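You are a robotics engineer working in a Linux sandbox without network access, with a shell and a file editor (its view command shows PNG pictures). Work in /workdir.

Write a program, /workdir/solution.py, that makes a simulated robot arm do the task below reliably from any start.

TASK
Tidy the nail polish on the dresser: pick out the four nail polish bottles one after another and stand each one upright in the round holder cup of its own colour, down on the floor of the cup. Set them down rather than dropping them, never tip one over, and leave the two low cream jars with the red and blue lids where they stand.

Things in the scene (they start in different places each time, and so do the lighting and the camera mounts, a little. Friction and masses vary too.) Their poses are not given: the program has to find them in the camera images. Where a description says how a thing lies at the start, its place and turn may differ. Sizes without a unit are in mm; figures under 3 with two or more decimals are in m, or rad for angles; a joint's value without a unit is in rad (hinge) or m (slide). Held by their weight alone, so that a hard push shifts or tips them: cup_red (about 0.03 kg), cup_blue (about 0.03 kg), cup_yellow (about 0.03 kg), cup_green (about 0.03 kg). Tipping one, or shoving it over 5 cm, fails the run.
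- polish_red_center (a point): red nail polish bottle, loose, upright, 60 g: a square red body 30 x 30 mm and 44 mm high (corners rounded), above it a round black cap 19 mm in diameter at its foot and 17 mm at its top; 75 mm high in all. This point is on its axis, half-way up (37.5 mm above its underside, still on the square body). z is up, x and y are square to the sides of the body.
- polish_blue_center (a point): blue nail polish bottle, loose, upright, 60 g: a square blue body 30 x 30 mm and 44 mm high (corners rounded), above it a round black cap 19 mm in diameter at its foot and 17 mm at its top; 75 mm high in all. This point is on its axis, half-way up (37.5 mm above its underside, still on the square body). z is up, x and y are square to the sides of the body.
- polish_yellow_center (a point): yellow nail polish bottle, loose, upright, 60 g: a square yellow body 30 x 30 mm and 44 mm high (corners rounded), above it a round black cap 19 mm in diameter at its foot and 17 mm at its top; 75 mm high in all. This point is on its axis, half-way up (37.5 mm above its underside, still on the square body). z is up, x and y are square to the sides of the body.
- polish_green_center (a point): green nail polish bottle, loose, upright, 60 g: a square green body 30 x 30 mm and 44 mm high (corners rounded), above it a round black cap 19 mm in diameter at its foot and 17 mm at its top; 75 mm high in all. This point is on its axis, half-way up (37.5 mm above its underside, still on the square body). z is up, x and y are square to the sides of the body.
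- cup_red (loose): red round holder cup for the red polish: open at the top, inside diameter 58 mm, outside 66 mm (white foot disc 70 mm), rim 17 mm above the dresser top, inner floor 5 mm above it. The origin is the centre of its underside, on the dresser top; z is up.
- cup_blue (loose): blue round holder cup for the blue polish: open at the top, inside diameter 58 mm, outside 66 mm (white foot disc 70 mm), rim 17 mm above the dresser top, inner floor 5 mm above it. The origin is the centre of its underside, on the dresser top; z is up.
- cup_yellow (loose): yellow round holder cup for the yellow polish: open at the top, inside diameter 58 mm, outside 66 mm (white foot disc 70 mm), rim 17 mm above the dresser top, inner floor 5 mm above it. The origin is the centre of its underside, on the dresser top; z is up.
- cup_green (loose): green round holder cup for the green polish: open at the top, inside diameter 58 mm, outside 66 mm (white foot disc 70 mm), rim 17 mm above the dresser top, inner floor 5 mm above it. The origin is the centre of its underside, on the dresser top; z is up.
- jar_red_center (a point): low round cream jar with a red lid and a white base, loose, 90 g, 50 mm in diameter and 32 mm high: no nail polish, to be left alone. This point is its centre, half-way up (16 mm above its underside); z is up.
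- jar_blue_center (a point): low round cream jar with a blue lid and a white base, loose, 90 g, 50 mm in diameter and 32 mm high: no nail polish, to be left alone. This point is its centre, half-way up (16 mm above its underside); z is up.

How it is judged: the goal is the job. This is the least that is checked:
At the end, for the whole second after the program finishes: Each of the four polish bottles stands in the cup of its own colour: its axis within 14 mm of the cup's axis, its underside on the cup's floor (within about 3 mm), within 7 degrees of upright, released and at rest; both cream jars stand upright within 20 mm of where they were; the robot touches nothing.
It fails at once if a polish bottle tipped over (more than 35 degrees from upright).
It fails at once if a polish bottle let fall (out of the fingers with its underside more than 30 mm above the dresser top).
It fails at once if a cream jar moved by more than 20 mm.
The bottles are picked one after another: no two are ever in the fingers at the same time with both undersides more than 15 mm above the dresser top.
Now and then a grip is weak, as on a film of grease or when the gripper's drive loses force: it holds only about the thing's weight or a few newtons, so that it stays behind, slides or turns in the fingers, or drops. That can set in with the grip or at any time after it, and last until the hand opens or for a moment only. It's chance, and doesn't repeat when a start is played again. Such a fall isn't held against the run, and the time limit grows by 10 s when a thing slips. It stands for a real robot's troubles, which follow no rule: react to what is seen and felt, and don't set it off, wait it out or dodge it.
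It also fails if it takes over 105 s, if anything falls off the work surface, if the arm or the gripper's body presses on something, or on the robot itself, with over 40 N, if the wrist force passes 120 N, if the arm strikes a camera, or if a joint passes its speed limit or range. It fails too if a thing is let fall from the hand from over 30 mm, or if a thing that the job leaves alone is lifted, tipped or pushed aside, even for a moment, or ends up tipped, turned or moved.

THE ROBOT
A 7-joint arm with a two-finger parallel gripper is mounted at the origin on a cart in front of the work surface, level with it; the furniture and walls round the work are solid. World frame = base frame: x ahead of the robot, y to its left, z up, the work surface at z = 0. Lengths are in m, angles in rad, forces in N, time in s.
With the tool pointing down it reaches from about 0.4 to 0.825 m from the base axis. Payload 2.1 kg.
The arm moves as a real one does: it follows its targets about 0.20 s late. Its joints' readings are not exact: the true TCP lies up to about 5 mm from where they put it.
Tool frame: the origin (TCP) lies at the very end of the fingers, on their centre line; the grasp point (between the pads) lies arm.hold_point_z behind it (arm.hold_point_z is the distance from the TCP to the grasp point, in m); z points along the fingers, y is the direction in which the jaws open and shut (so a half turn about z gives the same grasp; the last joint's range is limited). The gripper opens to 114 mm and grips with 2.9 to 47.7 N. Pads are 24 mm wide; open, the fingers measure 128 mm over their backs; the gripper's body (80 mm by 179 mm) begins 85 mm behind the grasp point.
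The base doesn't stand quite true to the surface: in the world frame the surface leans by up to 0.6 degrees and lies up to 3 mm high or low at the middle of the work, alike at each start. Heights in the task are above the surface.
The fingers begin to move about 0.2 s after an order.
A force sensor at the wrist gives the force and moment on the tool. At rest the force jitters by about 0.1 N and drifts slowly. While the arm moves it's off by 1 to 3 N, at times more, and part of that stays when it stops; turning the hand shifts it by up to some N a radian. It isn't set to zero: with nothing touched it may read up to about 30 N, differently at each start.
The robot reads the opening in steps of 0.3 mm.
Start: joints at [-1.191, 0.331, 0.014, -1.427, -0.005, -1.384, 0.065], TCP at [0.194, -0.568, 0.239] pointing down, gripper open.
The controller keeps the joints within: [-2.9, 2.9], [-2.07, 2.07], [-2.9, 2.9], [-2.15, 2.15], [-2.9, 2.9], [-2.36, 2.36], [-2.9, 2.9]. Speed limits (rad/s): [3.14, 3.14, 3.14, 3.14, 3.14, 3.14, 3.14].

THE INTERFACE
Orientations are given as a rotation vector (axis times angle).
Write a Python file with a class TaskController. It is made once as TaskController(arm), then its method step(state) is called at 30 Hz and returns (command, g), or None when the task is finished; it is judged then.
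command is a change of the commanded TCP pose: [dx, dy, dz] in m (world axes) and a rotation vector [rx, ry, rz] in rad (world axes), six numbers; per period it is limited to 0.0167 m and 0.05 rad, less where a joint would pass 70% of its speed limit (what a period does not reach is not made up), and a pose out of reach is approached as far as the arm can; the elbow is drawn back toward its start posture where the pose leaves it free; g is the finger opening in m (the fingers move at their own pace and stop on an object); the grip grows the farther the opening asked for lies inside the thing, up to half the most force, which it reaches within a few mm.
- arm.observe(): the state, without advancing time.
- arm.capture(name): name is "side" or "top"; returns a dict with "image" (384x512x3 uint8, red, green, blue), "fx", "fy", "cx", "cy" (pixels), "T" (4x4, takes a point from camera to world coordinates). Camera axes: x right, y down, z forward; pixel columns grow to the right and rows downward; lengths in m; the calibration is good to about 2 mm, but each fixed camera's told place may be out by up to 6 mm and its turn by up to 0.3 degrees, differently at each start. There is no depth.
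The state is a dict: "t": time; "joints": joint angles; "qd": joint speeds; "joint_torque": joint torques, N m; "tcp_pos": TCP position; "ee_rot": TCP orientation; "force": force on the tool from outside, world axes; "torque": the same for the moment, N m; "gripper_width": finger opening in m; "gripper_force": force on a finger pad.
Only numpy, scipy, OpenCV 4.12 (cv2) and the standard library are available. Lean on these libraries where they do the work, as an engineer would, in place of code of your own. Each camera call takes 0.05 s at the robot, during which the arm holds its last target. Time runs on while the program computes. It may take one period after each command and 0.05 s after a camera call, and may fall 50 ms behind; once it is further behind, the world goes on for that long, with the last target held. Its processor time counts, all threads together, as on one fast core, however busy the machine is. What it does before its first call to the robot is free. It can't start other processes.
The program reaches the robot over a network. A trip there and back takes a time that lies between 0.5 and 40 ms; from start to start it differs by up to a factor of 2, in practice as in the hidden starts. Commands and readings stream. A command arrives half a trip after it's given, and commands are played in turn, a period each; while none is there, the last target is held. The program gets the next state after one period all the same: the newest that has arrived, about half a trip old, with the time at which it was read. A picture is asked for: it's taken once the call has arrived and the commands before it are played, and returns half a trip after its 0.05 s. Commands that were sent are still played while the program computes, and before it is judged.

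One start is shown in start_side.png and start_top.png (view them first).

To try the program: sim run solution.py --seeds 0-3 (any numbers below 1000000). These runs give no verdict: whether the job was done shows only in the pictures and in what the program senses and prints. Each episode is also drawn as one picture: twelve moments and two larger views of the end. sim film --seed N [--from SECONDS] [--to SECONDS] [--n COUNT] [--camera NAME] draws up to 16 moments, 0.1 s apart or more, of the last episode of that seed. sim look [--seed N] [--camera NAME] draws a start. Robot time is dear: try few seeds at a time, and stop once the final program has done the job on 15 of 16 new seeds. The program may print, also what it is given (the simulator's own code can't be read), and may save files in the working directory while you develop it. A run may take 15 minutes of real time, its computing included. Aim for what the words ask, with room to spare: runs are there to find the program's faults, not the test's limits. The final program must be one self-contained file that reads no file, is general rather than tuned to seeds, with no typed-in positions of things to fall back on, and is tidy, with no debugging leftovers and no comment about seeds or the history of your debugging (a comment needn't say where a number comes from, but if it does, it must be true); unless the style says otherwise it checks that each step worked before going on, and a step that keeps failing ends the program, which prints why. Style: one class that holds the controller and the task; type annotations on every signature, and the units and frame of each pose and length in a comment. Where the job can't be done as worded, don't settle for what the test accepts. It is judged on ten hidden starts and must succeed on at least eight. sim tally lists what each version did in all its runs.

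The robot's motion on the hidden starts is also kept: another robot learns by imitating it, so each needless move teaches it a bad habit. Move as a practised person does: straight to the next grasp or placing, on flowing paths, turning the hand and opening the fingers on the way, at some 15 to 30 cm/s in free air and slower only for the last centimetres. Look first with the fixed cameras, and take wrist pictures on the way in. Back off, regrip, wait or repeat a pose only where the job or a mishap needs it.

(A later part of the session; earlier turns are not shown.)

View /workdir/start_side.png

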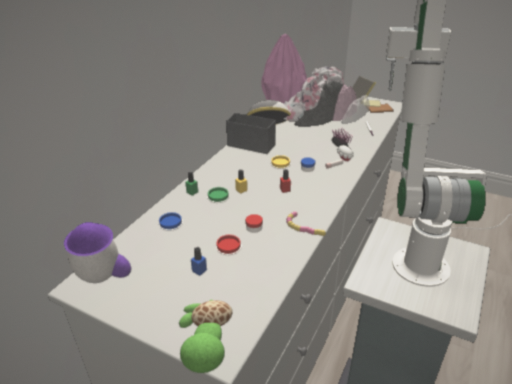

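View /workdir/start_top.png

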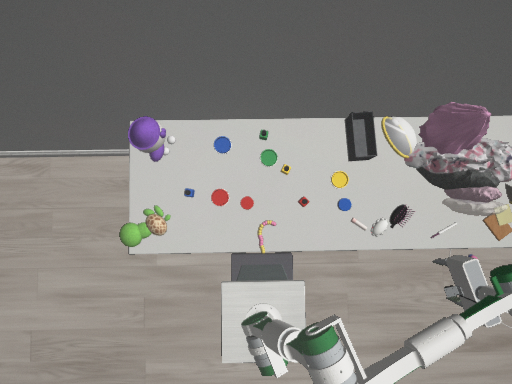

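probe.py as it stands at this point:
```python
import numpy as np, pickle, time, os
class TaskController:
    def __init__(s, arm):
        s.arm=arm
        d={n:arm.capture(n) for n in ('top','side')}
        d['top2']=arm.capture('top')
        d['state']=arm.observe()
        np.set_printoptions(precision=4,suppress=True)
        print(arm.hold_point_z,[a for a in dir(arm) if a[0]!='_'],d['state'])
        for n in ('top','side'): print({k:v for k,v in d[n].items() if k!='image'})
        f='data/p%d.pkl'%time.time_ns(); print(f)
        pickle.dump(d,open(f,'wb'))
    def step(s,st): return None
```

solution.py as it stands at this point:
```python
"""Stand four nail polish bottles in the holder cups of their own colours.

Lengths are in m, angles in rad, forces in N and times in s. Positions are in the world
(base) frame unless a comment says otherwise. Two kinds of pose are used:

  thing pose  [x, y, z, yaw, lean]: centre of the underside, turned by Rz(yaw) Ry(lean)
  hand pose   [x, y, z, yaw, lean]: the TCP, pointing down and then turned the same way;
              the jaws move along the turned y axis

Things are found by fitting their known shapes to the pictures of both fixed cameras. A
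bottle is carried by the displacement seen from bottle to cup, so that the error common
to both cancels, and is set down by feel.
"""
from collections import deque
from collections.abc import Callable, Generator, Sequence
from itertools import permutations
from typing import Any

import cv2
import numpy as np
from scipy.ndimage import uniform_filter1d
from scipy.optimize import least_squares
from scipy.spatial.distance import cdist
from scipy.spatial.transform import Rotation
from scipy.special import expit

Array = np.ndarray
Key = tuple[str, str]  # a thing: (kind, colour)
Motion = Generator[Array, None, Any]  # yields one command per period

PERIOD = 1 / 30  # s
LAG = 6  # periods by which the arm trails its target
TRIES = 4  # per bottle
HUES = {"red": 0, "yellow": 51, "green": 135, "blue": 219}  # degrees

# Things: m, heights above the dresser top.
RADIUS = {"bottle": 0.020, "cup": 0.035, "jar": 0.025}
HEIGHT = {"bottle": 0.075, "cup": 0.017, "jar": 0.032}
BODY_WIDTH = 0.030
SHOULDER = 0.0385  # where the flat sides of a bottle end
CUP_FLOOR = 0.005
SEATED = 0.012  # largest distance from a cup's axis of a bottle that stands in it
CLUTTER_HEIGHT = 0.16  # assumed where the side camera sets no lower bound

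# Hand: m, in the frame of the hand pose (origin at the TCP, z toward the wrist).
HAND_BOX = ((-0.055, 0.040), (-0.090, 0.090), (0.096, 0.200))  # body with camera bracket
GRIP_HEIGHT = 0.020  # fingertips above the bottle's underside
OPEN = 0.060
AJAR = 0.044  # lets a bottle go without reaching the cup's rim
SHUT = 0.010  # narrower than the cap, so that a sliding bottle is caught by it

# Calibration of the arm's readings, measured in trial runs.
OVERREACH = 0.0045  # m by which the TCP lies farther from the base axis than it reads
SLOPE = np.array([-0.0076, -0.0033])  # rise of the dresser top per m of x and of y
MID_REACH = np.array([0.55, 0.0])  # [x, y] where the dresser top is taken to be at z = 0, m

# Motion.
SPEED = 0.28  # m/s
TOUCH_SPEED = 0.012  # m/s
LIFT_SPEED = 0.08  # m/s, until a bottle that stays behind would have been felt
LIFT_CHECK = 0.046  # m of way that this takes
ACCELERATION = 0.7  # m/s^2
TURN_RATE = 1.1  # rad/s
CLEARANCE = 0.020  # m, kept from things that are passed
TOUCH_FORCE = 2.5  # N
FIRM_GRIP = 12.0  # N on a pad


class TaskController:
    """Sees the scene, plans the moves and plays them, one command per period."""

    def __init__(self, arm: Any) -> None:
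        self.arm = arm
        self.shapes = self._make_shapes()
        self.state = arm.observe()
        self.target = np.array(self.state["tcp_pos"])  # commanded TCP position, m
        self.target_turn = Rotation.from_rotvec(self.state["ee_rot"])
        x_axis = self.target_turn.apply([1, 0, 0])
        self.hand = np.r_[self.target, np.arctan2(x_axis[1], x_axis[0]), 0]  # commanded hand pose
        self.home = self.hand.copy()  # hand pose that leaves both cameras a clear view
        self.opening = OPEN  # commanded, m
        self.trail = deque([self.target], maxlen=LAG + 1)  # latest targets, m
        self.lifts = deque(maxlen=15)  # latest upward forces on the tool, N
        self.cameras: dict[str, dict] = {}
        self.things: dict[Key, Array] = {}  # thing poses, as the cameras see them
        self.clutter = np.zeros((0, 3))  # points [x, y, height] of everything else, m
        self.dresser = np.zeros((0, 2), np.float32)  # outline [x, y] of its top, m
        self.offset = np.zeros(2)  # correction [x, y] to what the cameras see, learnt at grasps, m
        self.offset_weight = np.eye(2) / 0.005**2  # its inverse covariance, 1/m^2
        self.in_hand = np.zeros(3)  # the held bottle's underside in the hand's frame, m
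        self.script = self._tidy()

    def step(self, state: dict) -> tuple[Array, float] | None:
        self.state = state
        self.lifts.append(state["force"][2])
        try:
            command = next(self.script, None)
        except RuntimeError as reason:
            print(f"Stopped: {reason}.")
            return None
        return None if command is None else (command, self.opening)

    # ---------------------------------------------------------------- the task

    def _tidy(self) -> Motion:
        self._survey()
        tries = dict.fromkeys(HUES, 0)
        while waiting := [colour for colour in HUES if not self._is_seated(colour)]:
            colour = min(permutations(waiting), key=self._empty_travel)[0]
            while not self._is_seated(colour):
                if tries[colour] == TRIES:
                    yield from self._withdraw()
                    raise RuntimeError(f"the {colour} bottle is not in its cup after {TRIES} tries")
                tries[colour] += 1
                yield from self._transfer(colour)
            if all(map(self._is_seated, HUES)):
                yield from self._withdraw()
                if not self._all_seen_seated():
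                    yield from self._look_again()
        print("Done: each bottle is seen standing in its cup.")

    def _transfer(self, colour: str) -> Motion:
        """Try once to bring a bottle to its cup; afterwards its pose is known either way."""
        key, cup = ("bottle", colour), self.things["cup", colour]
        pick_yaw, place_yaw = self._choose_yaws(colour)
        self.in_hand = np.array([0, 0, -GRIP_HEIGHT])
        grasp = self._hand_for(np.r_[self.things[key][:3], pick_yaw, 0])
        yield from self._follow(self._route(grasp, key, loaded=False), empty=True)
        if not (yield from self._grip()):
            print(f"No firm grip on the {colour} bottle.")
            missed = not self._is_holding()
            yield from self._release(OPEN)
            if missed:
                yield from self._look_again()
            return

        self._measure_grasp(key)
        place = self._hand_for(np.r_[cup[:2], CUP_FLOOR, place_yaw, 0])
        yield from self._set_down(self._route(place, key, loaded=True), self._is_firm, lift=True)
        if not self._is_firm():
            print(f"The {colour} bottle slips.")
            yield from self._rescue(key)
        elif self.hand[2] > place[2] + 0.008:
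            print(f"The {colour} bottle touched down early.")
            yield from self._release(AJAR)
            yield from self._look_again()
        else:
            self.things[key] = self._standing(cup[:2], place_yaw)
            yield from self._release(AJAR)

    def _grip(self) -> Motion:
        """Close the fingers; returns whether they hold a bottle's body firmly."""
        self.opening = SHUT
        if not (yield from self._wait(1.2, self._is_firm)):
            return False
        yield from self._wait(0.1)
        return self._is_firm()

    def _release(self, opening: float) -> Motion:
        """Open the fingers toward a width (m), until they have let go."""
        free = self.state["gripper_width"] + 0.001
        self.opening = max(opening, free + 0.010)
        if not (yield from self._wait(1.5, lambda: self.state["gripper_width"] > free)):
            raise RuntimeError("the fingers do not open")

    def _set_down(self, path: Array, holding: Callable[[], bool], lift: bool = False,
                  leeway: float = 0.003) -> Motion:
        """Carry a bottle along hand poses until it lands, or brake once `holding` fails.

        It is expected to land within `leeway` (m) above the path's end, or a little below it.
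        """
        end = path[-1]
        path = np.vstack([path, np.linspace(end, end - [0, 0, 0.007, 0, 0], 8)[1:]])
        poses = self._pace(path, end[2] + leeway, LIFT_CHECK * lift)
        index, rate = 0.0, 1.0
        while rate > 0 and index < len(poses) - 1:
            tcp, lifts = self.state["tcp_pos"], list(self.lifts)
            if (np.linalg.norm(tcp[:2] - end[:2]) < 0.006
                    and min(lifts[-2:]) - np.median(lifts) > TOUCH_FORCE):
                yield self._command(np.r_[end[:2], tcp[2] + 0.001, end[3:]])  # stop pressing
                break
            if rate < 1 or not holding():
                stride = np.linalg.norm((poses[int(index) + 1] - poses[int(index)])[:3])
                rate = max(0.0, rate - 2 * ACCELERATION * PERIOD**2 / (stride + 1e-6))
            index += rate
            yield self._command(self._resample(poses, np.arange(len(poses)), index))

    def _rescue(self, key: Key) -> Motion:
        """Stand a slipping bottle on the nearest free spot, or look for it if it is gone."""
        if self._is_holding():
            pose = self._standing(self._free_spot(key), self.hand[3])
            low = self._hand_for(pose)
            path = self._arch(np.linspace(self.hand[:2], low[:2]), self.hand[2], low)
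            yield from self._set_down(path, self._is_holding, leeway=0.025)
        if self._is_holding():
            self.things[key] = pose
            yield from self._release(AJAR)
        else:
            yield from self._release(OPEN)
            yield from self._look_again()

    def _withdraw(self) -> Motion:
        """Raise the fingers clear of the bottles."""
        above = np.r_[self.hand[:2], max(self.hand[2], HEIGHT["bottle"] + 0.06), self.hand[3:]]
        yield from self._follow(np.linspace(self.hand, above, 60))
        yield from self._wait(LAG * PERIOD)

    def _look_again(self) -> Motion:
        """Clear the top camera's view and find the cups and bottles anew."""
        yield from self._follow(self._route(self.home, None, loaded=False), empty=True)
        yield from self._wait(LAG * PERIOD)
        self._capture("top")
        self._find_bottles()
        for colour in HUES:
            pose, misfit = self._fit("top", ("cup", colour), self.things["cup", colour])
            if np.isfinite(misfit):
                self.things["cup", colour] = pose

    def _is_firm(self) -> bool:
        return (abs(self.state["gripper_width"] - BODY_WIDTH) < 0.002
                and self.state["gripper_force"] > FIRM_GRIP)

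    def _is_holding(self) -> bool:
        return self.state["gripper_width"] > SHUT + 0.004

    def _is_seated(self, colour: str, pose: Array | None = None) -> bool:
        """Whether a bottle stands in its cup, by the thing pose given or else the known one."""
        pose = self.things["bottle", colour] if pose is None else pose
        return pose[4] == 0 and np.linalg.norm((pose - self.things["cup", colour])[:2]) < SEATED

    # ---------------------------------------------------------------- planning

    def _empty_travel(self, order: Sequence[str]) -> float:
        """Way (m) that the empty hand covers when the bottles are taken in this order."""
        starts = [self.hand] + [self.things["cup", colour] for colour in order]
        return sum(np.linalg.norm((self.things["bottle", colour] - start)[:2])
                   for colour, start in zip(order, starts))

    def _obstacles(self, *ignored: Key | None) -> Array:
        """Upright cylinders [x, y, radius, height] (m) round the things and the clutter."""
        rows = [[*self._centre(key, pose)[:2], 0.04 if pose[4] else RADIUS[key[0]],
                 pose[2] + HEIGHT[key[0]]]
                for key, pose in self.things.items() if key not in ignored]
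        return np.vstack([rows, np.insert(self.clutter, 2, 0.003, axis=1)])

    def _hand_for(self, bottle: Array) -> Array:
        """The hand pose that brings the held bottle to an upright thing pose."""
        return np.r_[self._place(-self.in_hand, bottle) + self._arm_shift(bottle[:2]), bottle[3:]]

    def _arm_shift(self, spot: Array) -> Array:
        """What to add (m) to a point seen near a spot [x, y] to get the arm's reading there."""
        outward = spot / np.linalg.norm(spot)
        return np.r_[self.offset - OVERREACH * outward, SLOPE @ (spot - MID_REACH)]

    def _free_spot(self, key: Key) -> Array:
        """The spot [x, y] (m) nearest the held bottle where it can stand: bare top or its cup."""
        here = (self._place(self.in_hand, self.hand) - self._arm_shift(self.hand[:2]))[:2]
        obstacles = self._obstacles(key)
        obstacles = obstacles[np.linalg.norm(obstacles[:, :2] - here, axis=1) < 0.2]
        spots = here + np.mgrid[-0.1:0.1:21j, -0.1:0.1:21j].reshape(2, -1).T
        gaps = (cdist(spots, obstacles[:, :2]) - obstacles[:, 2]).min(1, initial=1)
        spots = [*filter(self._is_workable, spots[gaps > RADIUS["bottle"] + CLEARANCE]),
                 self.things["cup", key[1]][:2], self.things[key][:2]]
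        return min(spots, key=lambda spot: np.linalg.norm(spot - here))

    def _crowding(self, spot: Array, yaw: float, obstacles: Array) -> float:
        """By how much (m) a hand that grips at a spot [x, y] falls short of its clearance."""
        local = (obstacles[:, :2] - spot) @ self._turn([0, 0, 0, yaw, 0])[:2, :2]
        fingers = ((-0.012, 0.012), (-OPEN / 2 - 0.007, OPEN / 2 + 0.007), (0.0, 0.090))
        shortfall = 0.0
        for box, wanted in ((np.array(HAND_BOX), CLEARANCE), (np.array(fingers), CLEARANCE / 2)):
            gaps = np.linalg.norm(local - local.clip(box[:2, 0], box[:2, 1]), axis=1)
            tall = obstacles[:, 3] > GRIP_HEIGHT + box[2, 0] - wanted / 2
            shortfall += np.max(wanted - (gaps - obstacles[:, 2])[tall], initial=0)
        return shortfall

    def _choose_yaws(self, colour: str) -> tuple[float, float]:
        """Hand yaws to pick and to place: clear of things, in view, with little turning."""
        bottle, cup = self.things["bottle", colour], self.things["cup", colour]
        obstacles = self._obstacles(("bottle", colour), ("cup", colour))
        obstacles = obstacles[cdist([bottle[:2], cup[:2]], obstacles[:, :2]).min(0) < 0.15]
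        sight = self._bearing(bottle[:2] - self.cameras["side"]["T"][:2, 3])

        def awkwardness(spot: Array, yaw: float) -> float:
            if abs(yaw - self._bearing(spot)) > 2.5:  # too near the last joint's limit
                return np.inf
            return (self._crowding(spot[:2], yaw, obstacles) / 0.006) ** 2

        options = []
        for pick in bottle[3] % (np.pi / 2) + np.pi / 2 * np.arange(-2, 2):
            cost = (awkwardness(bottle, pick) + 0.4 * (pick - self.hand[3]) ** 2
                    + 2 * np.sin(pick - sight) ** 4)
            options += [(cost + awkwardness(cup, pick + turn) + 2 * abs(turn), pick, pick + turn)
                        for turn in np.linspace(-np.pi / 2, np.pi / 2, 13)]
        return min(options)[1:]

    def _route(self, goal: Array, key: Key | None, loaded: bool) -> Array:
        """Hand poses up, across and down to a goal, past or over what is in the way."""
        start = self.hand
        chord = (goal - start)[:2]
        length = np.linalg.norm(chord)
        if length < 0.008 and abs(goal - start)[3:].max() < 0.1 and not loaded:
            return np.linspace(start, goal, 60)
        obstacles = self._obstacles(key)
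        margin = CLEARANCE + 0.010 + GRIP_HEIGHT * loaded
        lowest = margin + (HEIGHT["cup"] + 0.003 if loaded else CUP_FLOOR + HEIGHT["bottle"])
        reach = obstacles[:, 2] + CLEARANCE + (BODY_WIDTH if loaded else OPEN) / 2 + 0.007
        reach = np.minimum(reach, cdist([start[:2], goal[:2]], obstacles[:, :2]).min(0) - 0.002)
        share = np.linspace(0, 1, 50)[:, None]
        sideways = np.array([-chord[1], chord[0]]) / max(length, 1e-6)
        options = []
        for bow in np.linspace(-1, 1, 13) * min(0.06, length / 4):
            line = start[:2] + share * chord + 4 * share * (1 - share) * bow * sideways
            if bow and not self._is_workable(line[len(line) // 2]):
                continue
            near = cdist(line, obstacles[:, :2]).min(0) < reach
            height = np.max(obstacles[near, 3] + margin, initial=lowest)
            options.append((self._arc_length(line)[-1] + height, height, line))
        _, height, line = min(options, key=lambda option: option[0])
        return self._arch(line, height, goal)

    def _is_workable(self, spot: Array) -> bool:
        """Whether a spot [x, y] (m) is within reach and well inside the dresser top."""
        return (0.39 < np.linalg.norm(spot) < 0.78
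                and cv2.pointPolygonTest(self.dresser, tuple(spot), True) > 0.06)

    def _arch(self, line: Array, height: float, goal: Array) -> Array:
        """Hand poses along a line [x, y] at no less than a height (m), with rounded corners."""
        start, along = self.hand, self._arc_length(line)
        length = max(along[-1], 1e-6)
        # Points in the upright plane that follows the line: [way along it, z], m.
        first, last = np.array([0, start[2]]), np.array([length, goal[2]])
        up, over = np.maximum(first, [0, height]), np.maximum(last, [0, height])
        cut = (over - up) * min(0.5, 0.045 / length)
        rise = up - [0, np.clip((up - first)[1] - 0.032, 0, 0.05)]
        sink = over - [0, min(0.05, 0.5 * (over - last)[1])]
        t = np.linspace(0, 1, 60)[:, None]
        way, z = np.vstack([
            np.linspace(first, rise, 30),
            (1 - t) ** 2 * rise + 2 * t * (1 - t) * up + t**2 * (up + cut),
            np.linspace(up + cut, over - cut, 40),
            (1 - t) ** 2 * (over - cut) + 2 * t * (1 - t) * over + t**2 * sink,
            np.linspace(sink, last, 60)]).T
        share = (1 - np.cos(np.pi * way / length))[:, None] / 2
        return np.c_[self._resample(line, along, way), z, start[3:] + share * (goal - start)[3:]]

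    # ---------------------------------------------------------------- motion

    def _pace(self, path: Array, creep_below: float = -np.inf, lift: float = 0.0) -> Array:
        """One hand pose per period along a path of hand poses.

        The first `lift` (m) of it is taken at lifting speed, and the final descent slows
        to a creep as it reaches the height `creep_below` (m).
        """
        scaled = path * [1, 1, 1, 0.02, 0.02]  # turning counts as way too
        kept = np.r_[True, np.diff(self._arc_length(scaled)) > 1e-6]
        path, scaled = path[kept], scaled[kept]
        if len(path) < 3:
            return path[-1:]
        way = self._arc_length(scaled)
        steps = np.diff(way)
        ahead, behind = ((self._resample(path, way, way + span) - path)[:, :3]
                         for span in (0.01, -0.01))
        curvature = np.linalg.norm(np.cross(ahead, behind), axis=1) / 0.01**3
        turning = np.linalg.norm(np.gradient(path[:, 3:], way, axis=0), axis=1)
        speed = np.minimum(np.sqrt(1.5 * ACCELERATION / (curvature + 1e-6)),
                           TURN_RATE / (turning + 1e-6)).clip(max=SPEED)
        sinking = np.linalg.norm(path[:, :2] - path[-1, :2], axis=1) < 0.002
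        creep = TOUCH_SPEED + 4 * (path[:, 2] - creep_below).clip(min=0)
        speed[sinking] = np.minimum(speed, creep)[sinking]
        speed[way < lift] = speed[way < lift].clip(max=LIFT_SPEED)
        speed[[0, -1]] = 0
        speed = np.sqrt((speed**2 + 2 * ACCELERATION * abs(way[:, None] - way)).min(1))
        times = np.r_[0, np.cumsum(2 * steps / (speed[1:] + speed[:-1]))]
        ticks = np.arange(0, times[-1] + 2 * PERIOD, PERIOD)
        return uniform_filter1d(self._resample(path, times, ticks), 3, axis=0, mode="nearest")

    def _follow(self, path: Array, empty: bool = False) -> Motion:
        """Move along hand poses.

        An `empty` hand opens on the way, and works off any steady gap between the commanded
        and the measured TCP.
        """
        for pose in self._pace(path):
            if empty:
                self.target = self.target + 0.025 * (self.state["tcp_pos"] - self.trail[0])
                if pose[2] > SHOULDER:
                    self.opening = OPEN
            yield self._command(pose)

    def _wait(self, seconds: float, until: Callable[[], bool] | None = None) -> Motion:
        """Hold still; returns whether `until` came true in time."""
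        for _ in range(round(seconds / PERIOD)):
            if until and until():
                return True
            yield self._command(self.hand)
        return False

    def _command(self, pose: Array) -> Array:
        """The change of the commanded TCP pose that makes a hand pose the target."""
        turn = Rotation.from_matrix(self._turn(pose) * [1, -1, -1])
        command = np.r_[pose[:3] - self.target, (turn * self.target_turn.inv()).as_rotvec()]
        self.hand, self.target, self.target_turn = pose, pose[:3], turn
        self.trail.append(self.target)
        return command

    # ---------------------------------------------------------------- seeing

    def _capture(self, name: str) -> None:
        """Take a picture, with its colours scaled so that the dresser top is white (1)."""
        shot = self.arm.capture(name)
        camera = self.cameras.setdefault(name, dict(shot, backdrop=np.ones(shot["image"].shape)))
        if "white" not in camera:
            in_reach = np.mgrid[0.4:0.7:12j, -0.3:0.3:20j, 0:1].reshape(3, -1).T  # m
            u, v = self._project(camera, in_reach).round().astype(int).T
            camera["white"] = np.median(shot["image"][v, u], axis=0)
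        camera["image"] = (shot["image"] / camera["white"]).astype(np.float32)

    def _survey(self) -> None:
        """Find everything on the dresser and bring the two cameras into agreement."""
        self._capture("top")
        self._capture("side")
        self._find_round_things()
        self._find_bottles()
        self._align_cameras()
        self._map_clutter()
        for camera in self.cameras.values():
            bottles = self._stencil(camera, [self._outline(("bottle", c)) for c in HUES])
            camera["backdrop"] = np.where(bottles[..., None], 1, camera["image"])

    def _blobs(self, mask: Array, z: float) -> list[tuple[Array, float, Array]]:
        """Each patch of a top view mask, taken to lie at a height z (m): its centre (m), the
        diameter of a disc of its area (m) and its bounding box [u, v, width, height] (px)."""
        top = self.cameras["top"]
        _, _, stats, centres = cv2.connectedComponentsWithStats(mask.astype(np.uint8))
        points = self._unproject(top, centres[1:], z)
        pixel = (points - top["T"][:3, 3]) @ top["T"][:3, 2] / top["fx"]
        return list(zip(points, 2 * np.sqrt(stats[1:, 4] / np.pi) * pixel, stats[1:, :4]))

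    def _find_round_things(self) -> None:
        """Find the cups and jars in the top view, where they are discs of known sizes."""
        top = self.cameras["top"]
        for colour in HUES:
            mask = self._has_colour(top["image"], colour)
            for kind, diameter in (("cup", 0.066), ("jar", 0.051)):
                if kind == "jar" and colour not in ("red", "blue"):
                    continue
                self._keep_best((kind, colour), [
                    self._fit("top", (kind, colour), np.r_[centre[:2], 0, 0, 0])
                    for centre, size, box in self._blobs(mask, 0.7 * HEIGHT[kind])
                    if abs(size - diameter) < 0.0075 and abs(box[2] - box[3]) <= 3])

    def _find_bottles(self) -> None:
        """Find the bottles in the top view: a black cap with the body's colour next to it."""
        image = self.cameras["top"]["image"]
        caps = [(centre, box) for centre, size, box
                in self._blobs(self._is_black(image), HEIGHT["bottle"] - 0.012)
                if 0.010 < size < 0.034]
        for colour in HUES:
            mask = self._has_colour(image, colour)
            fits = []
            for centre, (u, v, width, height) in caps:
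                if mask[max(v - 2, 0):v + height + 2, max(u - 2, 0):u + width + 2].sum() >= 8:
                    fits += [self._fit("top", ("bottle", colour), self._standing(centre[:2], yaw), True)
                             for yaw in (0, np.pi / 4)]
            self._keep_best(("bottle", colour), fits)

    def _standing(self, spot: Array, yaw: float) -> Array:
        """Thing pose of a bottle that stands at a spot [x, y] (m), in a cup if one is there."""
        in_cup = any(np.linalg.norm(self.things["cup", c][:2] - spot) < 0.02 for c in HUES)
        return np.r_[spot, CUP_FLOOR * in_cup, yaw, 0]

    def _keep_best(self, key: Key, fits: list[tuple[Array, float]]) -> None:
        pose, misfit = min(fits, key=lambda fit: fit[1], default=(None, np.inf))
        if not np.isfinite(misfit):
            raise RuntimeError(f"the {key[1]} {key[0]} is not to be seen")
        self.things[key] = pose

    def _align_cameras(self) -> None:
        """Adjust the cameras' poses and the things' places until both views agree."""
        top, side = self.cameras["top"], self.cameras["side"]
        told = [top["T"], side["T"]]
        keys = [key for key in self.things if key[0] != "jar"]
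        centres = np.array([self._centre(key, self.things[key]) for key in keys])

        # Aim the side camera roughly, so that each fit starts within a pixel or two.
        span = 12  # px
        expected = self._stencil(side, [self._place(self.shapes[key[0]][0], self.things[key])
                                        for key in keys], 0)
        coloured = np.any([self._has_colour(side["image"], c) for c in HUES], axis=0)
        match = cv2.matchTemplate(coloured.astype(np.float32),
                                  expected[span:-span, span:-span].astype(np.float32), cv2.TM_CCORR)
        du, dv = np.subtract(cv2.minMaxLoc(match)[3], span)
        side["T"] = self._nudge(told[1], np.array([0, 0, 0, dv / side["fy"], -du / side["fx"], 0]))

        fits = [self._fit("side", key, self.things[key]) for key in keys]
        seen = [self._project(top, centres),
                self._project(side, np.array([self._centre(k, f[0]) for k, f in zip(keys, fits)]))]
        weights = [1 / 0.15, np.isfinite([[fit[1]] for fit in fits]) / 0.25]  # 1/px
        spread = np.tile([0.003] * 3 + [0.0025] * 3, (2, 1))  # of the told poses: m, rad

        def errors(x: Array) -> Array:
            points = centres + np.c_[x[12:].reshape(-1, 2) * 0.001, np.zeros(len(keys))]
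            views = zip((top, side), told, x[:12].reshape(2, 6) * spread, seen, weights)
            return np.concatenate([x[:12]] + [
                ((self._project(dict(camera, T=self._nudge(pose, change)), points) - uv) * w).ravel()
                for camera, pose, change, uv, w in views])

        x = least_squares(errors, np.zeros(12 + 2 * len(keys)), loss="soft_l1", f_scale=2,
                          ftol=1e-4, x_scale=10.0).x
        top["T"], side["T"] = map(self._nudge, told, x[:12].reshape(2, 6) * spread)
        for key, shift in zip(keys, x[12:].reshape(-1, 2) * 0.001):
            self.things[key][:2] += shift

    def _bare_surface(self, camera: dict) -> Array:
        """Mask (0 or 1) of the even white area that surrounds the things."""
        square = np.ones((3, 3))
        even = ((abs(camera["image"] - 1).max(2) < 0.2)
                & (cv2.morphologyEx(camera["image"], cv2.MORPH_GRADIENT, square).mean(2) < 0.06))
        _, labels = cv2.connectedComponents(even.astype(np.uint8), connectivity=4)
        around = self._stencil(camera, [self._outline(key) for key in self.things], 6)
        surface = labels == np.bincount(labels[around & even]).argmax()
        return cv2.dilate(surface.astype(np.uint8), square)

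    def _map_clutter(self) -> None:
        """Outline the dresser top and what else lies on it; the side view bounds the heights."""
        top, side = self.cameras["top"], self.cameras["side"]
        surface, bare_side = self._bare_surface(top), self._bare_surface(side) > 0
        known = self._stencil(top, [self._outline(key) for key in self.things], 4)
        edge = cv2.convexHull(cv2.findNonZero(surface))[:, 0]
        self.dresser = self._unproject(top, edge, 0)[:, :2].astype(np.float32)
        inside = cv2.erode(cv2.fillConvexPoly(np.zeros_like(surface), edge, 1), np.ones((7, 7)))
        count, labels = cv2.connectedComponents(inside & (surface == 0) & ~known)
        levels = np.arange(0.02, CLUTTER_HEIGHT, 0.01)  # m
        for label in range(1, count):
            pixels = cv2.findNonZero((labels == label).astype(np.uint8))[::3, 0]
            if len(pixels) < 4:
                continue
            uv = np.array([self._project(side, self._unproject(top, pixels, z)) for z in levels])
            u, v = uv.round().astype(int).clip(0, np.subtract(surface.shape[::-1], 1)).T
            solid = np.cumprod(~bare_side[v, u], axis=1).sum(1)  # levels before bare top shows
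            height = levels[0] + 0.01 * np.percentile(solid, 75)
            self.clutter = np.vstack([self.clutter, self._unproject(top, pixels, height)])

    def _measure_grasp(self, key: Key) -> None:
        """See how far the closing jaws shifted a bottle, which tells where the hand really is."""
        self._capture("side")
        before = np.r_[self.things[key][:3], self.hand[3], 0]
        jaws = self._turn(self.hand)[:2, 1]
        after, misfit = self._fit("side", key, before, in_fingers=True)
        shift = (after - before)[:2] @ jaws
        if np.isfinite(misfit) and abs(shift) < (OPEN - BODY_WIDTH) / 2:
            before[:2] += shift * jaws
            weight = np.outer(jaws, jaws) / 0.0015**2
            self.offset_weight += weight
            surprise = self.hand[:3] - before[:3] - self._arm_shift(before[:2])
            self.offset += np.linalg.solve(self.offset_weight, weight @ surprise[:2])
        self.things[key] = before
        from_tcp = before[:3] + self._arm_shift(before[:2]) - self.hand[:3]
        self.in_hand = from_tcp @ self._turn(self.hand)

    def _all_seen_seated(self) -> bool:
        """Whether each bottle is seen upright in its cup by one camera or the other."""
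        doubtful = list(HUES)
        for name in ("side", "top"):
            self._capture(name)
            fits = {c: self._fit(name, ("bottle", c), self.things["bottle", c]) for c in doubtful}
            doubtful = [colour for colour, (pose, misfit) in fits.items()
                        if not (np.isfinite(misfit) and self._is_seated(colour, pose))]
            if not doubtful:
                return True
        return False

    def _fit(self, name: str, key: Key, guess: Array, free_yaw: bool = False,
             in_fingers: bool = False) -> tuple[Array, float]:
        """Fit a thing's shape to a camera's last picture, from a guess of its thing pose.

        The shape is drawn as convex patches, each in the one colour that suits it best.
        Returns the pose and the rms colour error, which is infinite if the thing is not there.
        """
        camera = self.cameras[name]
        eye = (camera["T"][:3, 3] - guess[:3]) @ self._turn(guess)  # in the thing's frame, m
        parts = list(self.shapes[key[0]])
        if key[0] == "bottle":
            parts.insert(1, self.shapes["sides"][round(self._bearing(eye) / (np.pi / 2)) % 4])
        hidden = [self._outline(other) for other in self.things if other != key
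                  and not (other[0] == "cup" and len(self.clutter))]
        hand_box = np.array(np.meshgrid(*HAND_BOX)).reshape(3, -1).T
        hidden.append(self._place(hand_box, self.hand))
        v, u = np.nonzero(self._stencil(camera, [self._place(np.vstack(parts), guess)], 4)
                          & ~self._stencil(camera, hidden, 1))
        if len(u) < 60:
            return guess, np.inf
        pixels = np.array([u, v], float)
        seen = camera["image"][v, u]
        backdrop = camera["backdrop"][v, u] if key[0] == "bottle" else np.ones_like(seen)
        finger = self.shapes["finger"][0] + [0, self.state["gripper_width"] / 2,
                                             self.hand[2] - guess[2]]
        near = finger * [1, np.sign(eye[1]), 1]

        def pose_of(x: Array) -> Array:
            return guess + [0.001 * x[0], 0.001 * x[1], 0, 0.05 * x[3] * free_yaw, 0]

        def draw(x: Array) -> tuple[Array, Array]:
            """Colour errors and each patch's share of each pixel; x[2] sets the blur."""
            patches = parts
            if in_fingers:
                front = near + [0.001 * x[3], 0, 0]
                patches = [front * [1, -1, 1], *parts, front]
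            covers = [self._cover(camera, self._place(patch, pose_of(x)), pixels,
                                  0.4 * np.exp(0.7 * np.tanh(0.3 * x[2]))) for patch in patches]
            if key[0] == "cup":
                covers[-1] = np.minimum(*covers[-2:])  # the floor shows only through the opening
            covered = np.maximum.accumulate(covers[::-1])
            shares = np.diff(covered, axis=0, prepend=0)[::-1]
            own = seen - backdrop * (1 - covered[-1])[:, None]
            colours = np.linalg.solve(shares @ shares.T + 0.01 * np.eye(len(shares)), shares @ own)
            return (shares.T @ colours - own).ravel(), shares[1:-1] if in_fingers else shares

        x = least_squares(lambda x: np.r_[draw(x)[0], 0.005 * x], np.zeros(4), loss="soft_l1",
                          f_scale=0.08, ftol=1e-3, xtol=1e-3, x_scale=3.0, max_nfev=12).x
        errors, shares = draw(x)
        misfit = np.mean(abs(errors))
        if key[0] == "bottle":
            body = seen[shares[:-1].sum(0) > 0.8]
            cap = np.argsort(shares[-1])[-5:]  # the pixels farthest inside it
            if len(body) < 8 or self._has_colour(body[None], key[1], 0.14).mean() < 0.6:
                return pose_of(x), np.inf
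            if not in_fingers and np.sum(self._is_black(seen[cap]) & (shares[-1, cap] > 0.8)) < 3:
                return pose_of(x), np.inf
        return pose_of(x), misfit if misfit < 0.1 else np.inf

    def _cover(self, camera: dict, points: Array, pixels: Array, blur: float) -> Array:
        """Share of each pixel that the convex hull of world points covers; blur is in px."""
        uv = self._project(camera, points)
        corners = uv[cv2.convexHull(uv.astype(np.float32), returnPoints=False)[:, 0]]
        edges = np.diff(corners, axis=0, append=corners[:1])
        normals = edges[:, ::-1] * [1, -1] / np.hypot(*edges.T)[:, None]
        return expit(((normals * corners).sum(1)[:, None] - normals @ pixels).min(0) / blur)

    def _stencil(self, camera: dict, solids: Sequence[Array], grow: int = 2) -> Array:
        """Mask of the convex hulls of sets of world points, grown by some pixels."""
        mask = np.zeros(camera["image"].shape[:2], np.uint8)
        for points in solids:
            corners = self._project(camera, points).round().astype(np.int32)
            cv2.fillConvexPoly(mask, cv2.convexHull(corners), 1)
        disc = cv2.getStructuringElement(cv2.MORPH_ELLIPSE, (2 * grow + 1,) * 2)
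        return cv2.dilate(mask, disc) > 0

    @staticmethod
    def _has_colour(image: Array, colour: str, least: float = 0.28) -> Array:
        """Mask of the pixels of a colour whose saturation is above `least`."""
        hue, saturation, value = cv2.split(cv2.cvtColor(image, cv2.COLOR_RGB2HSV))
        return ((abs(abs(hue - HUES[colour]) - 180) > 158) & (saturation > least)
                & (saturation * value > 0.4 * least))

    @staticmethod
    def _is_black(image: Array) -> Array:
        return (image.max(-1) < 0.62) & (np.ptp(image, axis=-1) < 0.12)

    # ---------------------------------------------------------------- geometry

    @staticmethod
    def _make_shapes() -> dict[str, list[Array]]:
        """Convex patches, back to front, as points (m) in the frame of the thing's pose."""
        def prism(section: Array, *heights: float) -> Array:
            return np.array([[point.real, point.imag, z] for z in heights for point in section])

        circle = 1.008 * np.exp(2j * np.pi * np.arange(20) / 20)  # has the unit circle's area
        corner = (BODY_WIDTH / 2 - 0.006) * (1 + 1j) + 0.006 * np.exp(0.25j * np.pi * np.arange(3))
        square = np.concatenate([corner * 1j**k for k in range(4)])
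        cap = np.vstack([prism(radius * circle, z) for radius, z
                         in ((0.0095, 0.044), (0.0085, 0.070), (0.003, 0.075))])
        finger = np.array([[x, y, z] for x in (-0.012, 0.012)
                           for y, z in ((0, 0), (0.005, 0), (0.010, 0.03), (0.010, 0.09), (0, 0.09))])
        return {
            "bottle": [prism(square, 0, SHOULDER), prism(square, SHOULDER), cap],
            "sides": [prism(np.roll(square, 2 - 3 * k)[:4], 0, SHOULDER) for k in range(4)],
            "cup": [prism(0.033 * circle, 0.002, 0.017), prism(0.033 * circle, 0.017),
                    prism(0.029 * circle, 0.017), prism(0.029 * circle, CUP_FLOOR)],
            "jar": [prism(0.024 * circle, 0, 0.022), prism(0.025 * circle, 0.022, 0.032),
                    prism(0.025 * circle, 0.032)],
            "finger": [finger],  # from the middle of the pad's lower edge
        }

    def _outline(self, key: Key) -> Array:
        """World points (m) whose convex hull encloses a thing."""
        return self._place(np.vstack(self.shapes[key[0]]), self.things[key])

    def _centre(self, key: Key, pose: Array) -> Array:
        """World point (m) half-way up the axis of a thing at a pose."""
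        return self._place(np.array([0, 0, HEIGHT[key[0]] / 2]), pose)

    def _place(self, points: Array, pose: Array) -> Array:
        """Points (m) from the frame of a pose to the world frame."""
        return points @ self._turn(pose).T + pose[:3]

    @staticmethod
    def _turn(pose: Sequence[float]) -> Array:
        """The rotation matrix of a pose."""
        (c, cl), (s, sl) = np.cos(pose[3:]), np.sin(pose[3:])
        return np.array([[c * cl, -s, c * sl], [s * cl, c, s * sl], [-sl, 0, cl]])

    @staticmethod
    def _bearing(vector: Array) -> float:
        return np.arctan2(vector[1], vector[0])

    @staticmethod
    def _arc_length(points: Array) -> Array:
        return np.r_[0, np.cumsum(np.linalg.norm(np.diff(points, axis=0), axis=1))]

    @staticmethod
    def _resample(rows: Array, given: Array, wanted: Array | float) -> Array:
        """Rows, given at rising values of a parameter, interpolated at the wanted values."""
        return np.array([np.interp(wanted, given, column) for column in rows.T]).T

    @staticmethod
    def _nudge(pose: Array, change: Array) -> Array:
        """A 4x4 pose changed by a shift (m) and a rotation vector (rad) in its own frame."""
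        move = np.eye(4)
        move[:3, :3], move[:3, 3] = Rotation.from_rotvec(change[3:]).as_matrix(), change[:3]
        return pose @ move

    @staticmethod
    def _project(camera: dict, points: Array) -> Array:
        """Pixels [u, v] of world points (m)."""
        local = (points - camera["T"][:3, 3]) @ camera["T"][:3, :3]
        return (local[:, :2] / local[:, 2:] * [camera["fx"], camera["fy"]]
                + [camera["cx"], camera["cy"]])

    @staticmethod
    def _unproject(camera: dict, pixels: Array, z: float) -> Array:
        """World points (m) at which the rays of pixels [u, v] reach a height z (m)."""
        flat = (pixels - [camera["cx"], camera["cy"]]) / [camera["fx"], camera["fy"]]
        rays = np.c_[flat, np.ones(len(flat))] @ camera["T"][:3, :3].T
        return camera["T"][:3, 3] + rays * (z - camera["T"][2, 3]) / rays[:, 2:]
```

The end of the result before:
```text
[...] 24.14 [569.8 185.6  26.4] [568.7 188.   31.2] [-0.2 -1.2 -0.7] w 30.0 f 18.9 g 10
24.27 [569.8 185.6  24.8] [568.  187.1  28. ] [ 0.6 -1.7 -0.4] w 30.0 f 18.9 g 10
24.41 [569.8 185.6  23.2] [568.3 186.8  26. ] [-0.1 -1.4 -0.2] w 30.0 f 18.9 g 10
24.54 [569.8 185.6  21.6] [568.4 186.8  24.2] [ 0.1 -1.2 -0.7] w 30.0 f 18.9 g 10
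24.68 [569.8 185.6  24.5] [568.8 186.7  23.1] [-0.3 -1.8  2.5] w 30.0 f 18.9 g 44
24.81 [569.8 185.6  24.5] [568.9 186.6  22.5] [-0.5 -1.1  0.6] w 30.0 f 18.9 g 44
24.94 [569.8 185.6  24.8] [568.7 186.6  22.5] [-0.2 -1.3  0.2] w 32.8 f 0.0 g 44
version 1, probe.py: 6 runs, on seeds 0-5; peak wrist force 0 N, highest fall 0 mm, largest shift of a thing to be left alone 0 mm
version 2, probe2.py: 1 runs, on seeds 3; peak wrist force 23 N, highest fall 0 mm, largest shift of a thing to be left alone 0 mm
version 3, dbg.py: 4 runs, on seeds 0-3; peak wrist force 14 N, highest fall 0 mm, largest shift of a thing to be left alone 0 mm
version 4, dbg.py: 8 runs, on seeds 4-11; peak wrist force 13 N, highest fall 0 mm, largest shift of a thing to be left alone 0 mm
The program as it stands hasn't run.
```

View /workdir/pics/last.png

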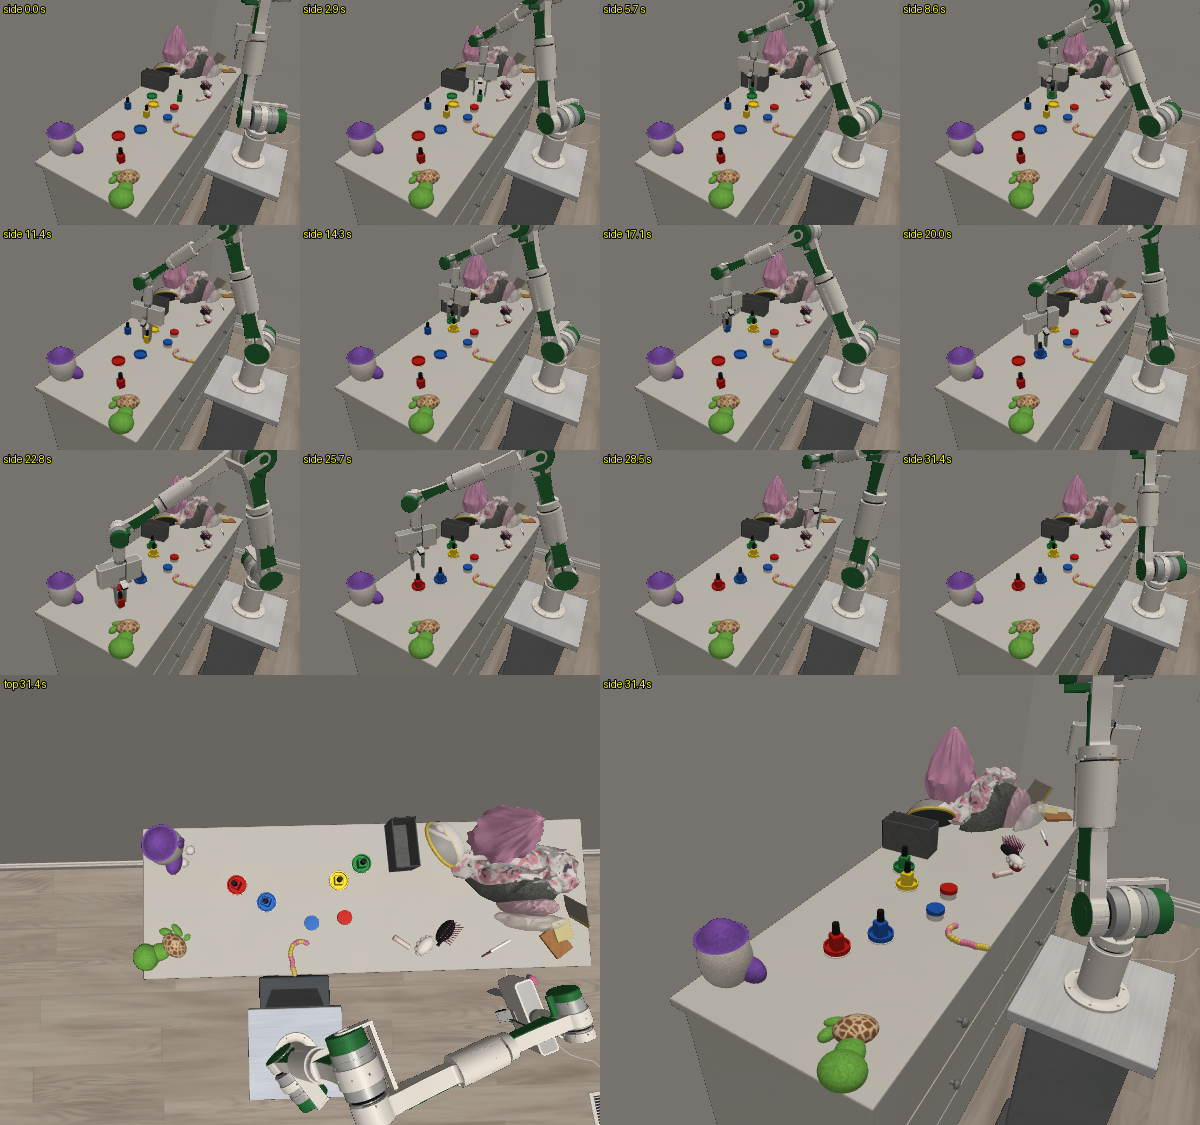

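```bash
cd /workdir; cat > e4.py <<'E'
exec(open('ed.py').read())
i=s.index("  thing pose  [x");j=s.index("Things are found by")
s=s[:i]+'''  thing pose  [x, y, z, yaw]: centre of the underside as the cameras see it, with z above
              the dresser top, and the turn about the vertical
  hand pose   [x, y, z, yaw]: the TCP as the arm reads it, pointing down, and the turn about
              the vertical; the jaws move along the turned y axis

'''+s[j:]
R("FIRM_GRIP = 12.0  # N on a pad","FIRM_GRIP = 20.0  # N on a pad; a sound grip gives about 24")
R("# assumed where the side camera sets no lower bound","# clutter is traced up to this height")
R("np.arctan2(x_axis[1], x_axis[0]), 0]  # commanded hand pose","self._bearing(x_axis)]  # commanded hand pose")
M('_transfer','''
    def _transfer(self, colour: str) -> Motion:
        """Try once to bring a bottle to its cup; afterwards its pose is known either way."""
        key = ("bottle", colour)
        pick_yaw, place_yaw = self._choose_yaws(colour)
        if not (yield from self._pick(key, pick_yaw)):
            return
        goal = self._standing(self.things["cup", colour][:2], place_yaw)
        place = self._hand_for(goal)
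        yield from self._set_down(self._route(place, key, loaded=True), self._is_firm, LIFT_CHECK)
        early = self.hand[2] - place[2] > (HEIGHT["cup"] - CUP_FLOOR) / 2
        if self._is_firm() and early and self._is_on_rim(key, goal):
            print(f"The {colour} bottle met the cup's rim.")
            hop = self._hop(self._hand_for(goal), self.hand[2] + 0.010)
            yield from self._set_down(hop, self._is_firm)
        if self._is_firm():
            self.things[key] = goal
            yield from self._release(AJAR)
        else:
            print(f"The grip on the {colour} bottle gives way.")
            yield from self._rescue(key)

    def _pick(self, key: Key, yaw: float) -> Motion:
        """Reach for a bottle and grip its body; returns whether the grip is firm."""
        self.in_hand = np.array([0, 0, -GRIP_HEIGHT])
        grasp = self._hand_for(np.r_[self.things[key][:3], yaw])
        yield from self._follow(self._route(grasp, key, loaded=False))
        self.opening = SHUT
        yield from self._wait(1.0, self._is_firm)
        yield from self._wait(0.1)  # the bottle settles between the pads
        if self._is_firm():
            self._measure_grasp(key)
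            return True
        print(f"No firm grip on the {key[1]} bottle.")
        missed = not self._is_on_body()
        yield from self._release(OPEN)
        if missed:
            yield from self._look_again()
        return False
''')
M('_grip','')
R('''holding: Callable[[], bool], lift: bool = False,
                  leeway: float = 0.003) -> Motion:''','''holding: Callable[[], bool], lift: float = 0.0,
                  sink_speed: float = SPEED) -> Motion:''')
R("It is expected to land within `leeway` (m) above the path's end, or a little below it.","It is expected to land at about the path's end. For `lift` and `sink_speed` see _pace.")
R("[0, 0, 0.007, 0, 0]","[0, 0, 0.007, 0]")
R("self._pace(path, end[2] + leeway, LIFT_CHECK * lift)","self._pace(path, end[2] + 0.003, lift, sink_speed)")
R("tcp[2] + 0.001, end[3:]","tcp[2] + 0.001, end[3]")
M('_rescue','''
    def _rescue(self, key: Key) -> Motion:
        """Stand a slipping bottle on the nearest free spot, or look for it if it is gone."""
        if self._is_holding():
            pose = self._standing(self._free_spot(key), self.hand[3])
            sink_speed = SPEED
            if not self._is_on_body():  # it hangs by its cap, and may land at any moment
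                self.in_hand[2], sink_speed = -CAP_FOOT, 2 * TOUCH_SPEED
            yield from self._set_down(self._hop(self._hand_for(pose), self.hand[2]),
                                      self._is_holding, sink_speed=sink_speed)
            if self._is_holding():
                self.things[key] = pose
                yield from self._release(AJAR)
                return
        yield from self._release(OPEN)
        yield from self._look_again()
''')
R("SHOULDER = 0.0385  # where the flat sides of a bottle end\n","SHOULDER = 0.0385  # where the flat sides of a bottle end\nCAP_FOOT = 0.044\n")
R("(0.0095, 0.044)","(0.0095, CAP_FOOT)")
R("0.06), self.hand[3:]]","0.06), self.hand[3]]")
R("None, loaded=False), empty=True)","None, loaded=False))")
M('_is_firm','''
    def _is_firm(self) -> bool:
        return self._is_on_body() and self.state["gripper_force"] > FIRM_GRIP

    def _is_on_body(self) -> bool:
        return abs(self.state["gripper_width"] - BODY_WIDTH) < 0.0025
''')
R("return pose[4] == 0 and np.linalg","return np.linalg")
R('''[[*self._centre(key, pose)[:2], 0.04 if pose[4] else RADIUS[key[0]],
                 pose[2] + HEIGHT[key[0]]]''','''[[*pose[:2], RADIUS[key[0]], pose[2] + HEIGHT[key[0]]]''')
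R("to an upright thing pose","to a thing pose")
R("bottle[3:]]","bottle[3]]")
R('''        spots = [*filter(self._is_workable, spots[gaps > RADIUS["bottle"] + CLEARANCE]),
                 self.things["cup", key[1]][:2], self.things[key][:2]]
        return min(spots, key=lambda spot: np.linalg.norm(spot - here))''','''        free = filter(self._is_workable, spots[gaps > RADIUS["bottle"] + CLEARANCE])
        # Each spot with the extra way (m) that it is worth.
        options = [(self.things["cup", key[1]][:2], 0.06 if self._is_on_body() else 0.01),
                   (self.things[key][:2], 0.025), *((spot, 0.0) for spot in free)]
        return min(options, key=lambda option: np.linalg.norm(option[0] - here) - option[1])[0]''')
R("self._turn([0, 0, 0, yaw, 0])","self._turn(yaw)")
R("abs(goal - start)[3:].max() < 0.1","abs(goal[3] - start[3]) < 0.1")
R('''    def _arch(self''','''    def _hop(self, goal: Array, height: float) -> Array:
        """Hand poses straight to a goal nearby, crossing at a height (m)."""
        return self._arch(np.linspace(self.hand[:2], goal[:2]), height, goal)

    def _arch(self''')
R("way / length))[:, None] / 2","way / length)) / 2")
R("start[3:] + share * (goal - start)[3:]]","start[3] + share * (goal[3] - start[3])]")
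R("creep_below: float = -np.inf, lift: float = 0.0) -> Array:","creep_below: float = -np.inf, lift: float = 0.0,\n              sink_speed: float = SPEED) -> Array:")
R('''lifting speed, and the final descent slows
        to a creep as it reaches the height `creep_below` (m).''','''lifting speed. The final descent keeps below
        `sink_speed` (m/s) and slows to a creep as it reaches the height `creep_below` (m).''')
R("[1, 1, 1, 0.02, 0.02]","[1, 1, 1, 0.02]")
R("np.linalg.norm(np.gradient(path[:, 3:], way, axis=0), axis=1)","abs(np.gradient(path[:, 3], way))")
R("np.minimum(speed, creep)[sinking]","np.minimum(speed, creep)[sinking].clip(max=sink_speed)")
M('_follow','''
    def _follow(self, path: Array) -> Motion:
        """Move the empty hand along hand poses, opening the fingers on the way."""
        for pose in self._pace(path):
            # Work off any steady gap between the commanded and the measured TCP.
            self.target = self.target + 0.025 * (self.state["tcp_pos"] - self.trail[0])
            if pose[2] > SHOULDER:
                self.opening = OPEN
            yield self._command(pose)
''')
R("self._turn(pose) * [1, -1, -1]","self._turn(pose[3]) * [1, -1, -1]")
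R('dict(shot, backdrop=np.ones(shot["image"].shape))','dict(shot)')
R("        for camera in self.cameras.values():\n","        for camera in self.cameras.values():  # keep each view as it looks without the bottles\n")
R("np.r_[centre[:2], 0, 0, 0]","np.r_[centre[:2], 0, 0]")
R("CUP_FLOOR * in_cup, yaw, 0]","CUP_FLOOR * in_cup, yaw]")
R('is not to be seen")','is not seen standing upright")')
R("self.hand[3], 0]\n        jaws = self._turn(self.hand)","self.hand[3]]\n        jaws = self._turn(self.hand[3])")
R('''        from_tcp = before[:3] + self._arm_shift(before[:2]) - self.hand[:3]
        self.in_hand = from_tcp @ self._turn(self.hand)
''','''        self._note_in_hand(before)

    def _note_in_hand(self, bottle: Array) -> None:
        """Record where in the hand the held bottle sits, from its thing pose."""
        from_tcp = bottle[:3] + self._arm_shift(bottle[:2]) - self.hand[:3]
        self.in_hand = from_tcp @ self._turn(self.hand[3])

    def _is_on_rim(self, key: Key, goal: Array) -> bool:
        """Whether a bottle that landed early met the rim, rather than hanging low in the fingers.

        If so, its place in the hand is corrected. `goal` is its thing pose in the cup.
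        """
        self._capture("side")
        guesses = goal + 0.012 * np.array([[0, 0, 0, 0], *np.eye(4)[:2], *-np.eye(4)[:2]])
        pose, misfit = min((self._fit("side", key, guess, in_fingers=True) for guess in guesses),
                           key=lambda fit: fit[1])
        if not np.isfinite(misfit) or np.linalg.norm(pose - goal) < SEATED / 2:
            return False
        side = self.cameras["side"]
        pose[:3] = self._unproject(side, self._project(side, pose[None, :3]), HEIGHT["cup"])[0]
        self._note_in_hand(pose)
        return True
''')
R("@ self._turn(guess)  #","@ self._turn(guess[3])  #")
R('''other[0] == "cup" and len(self.clutter))]''','''other[0] == "cup" and "backdrop" in camera)]''')
R('''        backdrop = camera["backdrop"][v, u] if key[0] == "bottle" else np.ones_like(seen)''','''        backdrop = camera["backdrop"][v, u] if key[0] == "bottle" and "backdrop" in camera else 1''')
R("0.05 * x[3] * free_yaw, 0]","0.05 * x[3] * free_yaw]")
R('''        def pose_of(x: Array) -> Array:
''','''        # Unknowns x: shift in x and in y (mm), blur, and the turn or the fingers' sideways shift.
        def pose_of(x: Array) -> Array:
''')
R("share of each pixel; x[2] sets the blur.","share of each pixel.")
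R("the rms colour error","the mean colour error")
R("self._turn(pose).T","self._turn(pose[3]).T")
i=s.index("    def _turn(");j=s.index("    @staticmethod\n    def _bearing")
s=s[:i]+'''    def _turn(yaw: float) -> Array:
        """The rotation matrix of a turn about the vertical."""
        return cv2.Rodrigues(np.array([0.0, 0.0, yaw]))[0]

'''+s[j:]
W()
E
python3 e4.py; sed -i 's/,a,0\]/,a]/; s/,b,0\]/,b]/g' off.py
python3 - <<'E'
import pickle,glob,numpy as np
for f in sorted(glob.glob('/workdir/data/r*.pkl')):
    log,ims=pickle.load(open(f,'rb'))
    L=[l[0] for i,l in enumerate(log) if l[2]==.01 and log[i-3][0]['gripper_force']>20 or l[2]==.01==log[i-25][2]]
    print('%.1f %.1f'%(min(s['gripper_force'] for s in L),1e3*max(s['gripper_width'] for s in L)),end=' | ')
E
sim run probe.py --seeds 20-39 >/dev/null; OMP_NUM_THREADS=1 python3 off.py > o.txt; grep -c '^t ' o.txt; grep inf o.txt; grep yaw o.txt | awk '{print $3}' | sort -n | tr '\n' ' ';echo; grep yaw o.txt | awk 'NR%8!=1{print $7}' | sort -n | uniq -c | tail -8; grep '^(' o.txt | awk '{print $(NF-1)}' | sort -n | tail -3
```

```text
23.6 30.3 | 23.8 30.0 | 23.7 30.0 | 23.8 30.0 | 23.1 30.6 | 23.6 30.3 | 23.5 30.6 | 23.6 30.3 | 23.8 30.0 | 23.8 30.0 | 10.3 30.0 | 23.7 30.0 | 26
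('bottle', 'yellow') [ 536.3 -113.4] 68 [-0. -0.] [-0.2 -1.6] 0.023 inf
('bottle', 'blue') [ 615.9 -276.8] 75 [0.  0.1] [ 2.5 -7.1] 0.025 inf
('bottle', 'yellow') [ 629.9 -279.9] 40 [ 0. -0.] [ 4.9 -9.8] 0.018 inf
-165 -155 -155 -151 -144 -143 -129 -125 -117 -117 -115 -115 -112 -112 -110 -108 -108 -108 -108 -106 -106 -105 -105 -102 -102 -100 -100 -99 -99 -99 -99 -95 -94 -94 -91 -90 -90 -90 -87 -87 -86 -78 -78 -77 -77 -76 -76 -76 -76 -76 -76 -75 -75 -75 -74 -74 -72 -72 -72 -72 -70 -69 -69 -69 -69 -69 -69 -67 -67 -63 -63 -61 -61 -61 -61 -61 -61 -61 -61 -60 -58 -58 -58 -58 -57 -57 -56 -56 -54 -54 -53 -51 -51 -50 -48 -48 -46 -46 -46 -46 -46 -46 -46 -46 -45 -45 -45 -45 -45 -45 -45 -44 -44 -41 -41 -41 -38 -38 -37 -37 -37 -37 -36 -36 -34 -34 -32 -32 -31 -31 -31 -30 -30 -29 -29 -28 -28 -26 -26 -26 -26 -26 -26 -25 -24 -24 -24 -24 -24 -24 -23 -23 -22 -22 -21 -21 -21 -21 -20 -20 -20 -20 -20 -18 -18 -17 -17 -16 -15 -12 -10 -9 -9 -9 -9 1 1 2 2 3 4 4 5 7 7 9 11 15 17 17 24 25 26 30 35 35 41 60 60 71 93 93 94 94 97 97 104 104 
      2 0.079
      3 0.080
      3 0.081
     17 0.082
      3 0.109
     75 0.110
      7 0.125
      2 0.130
0.031
0.032
0.035
```

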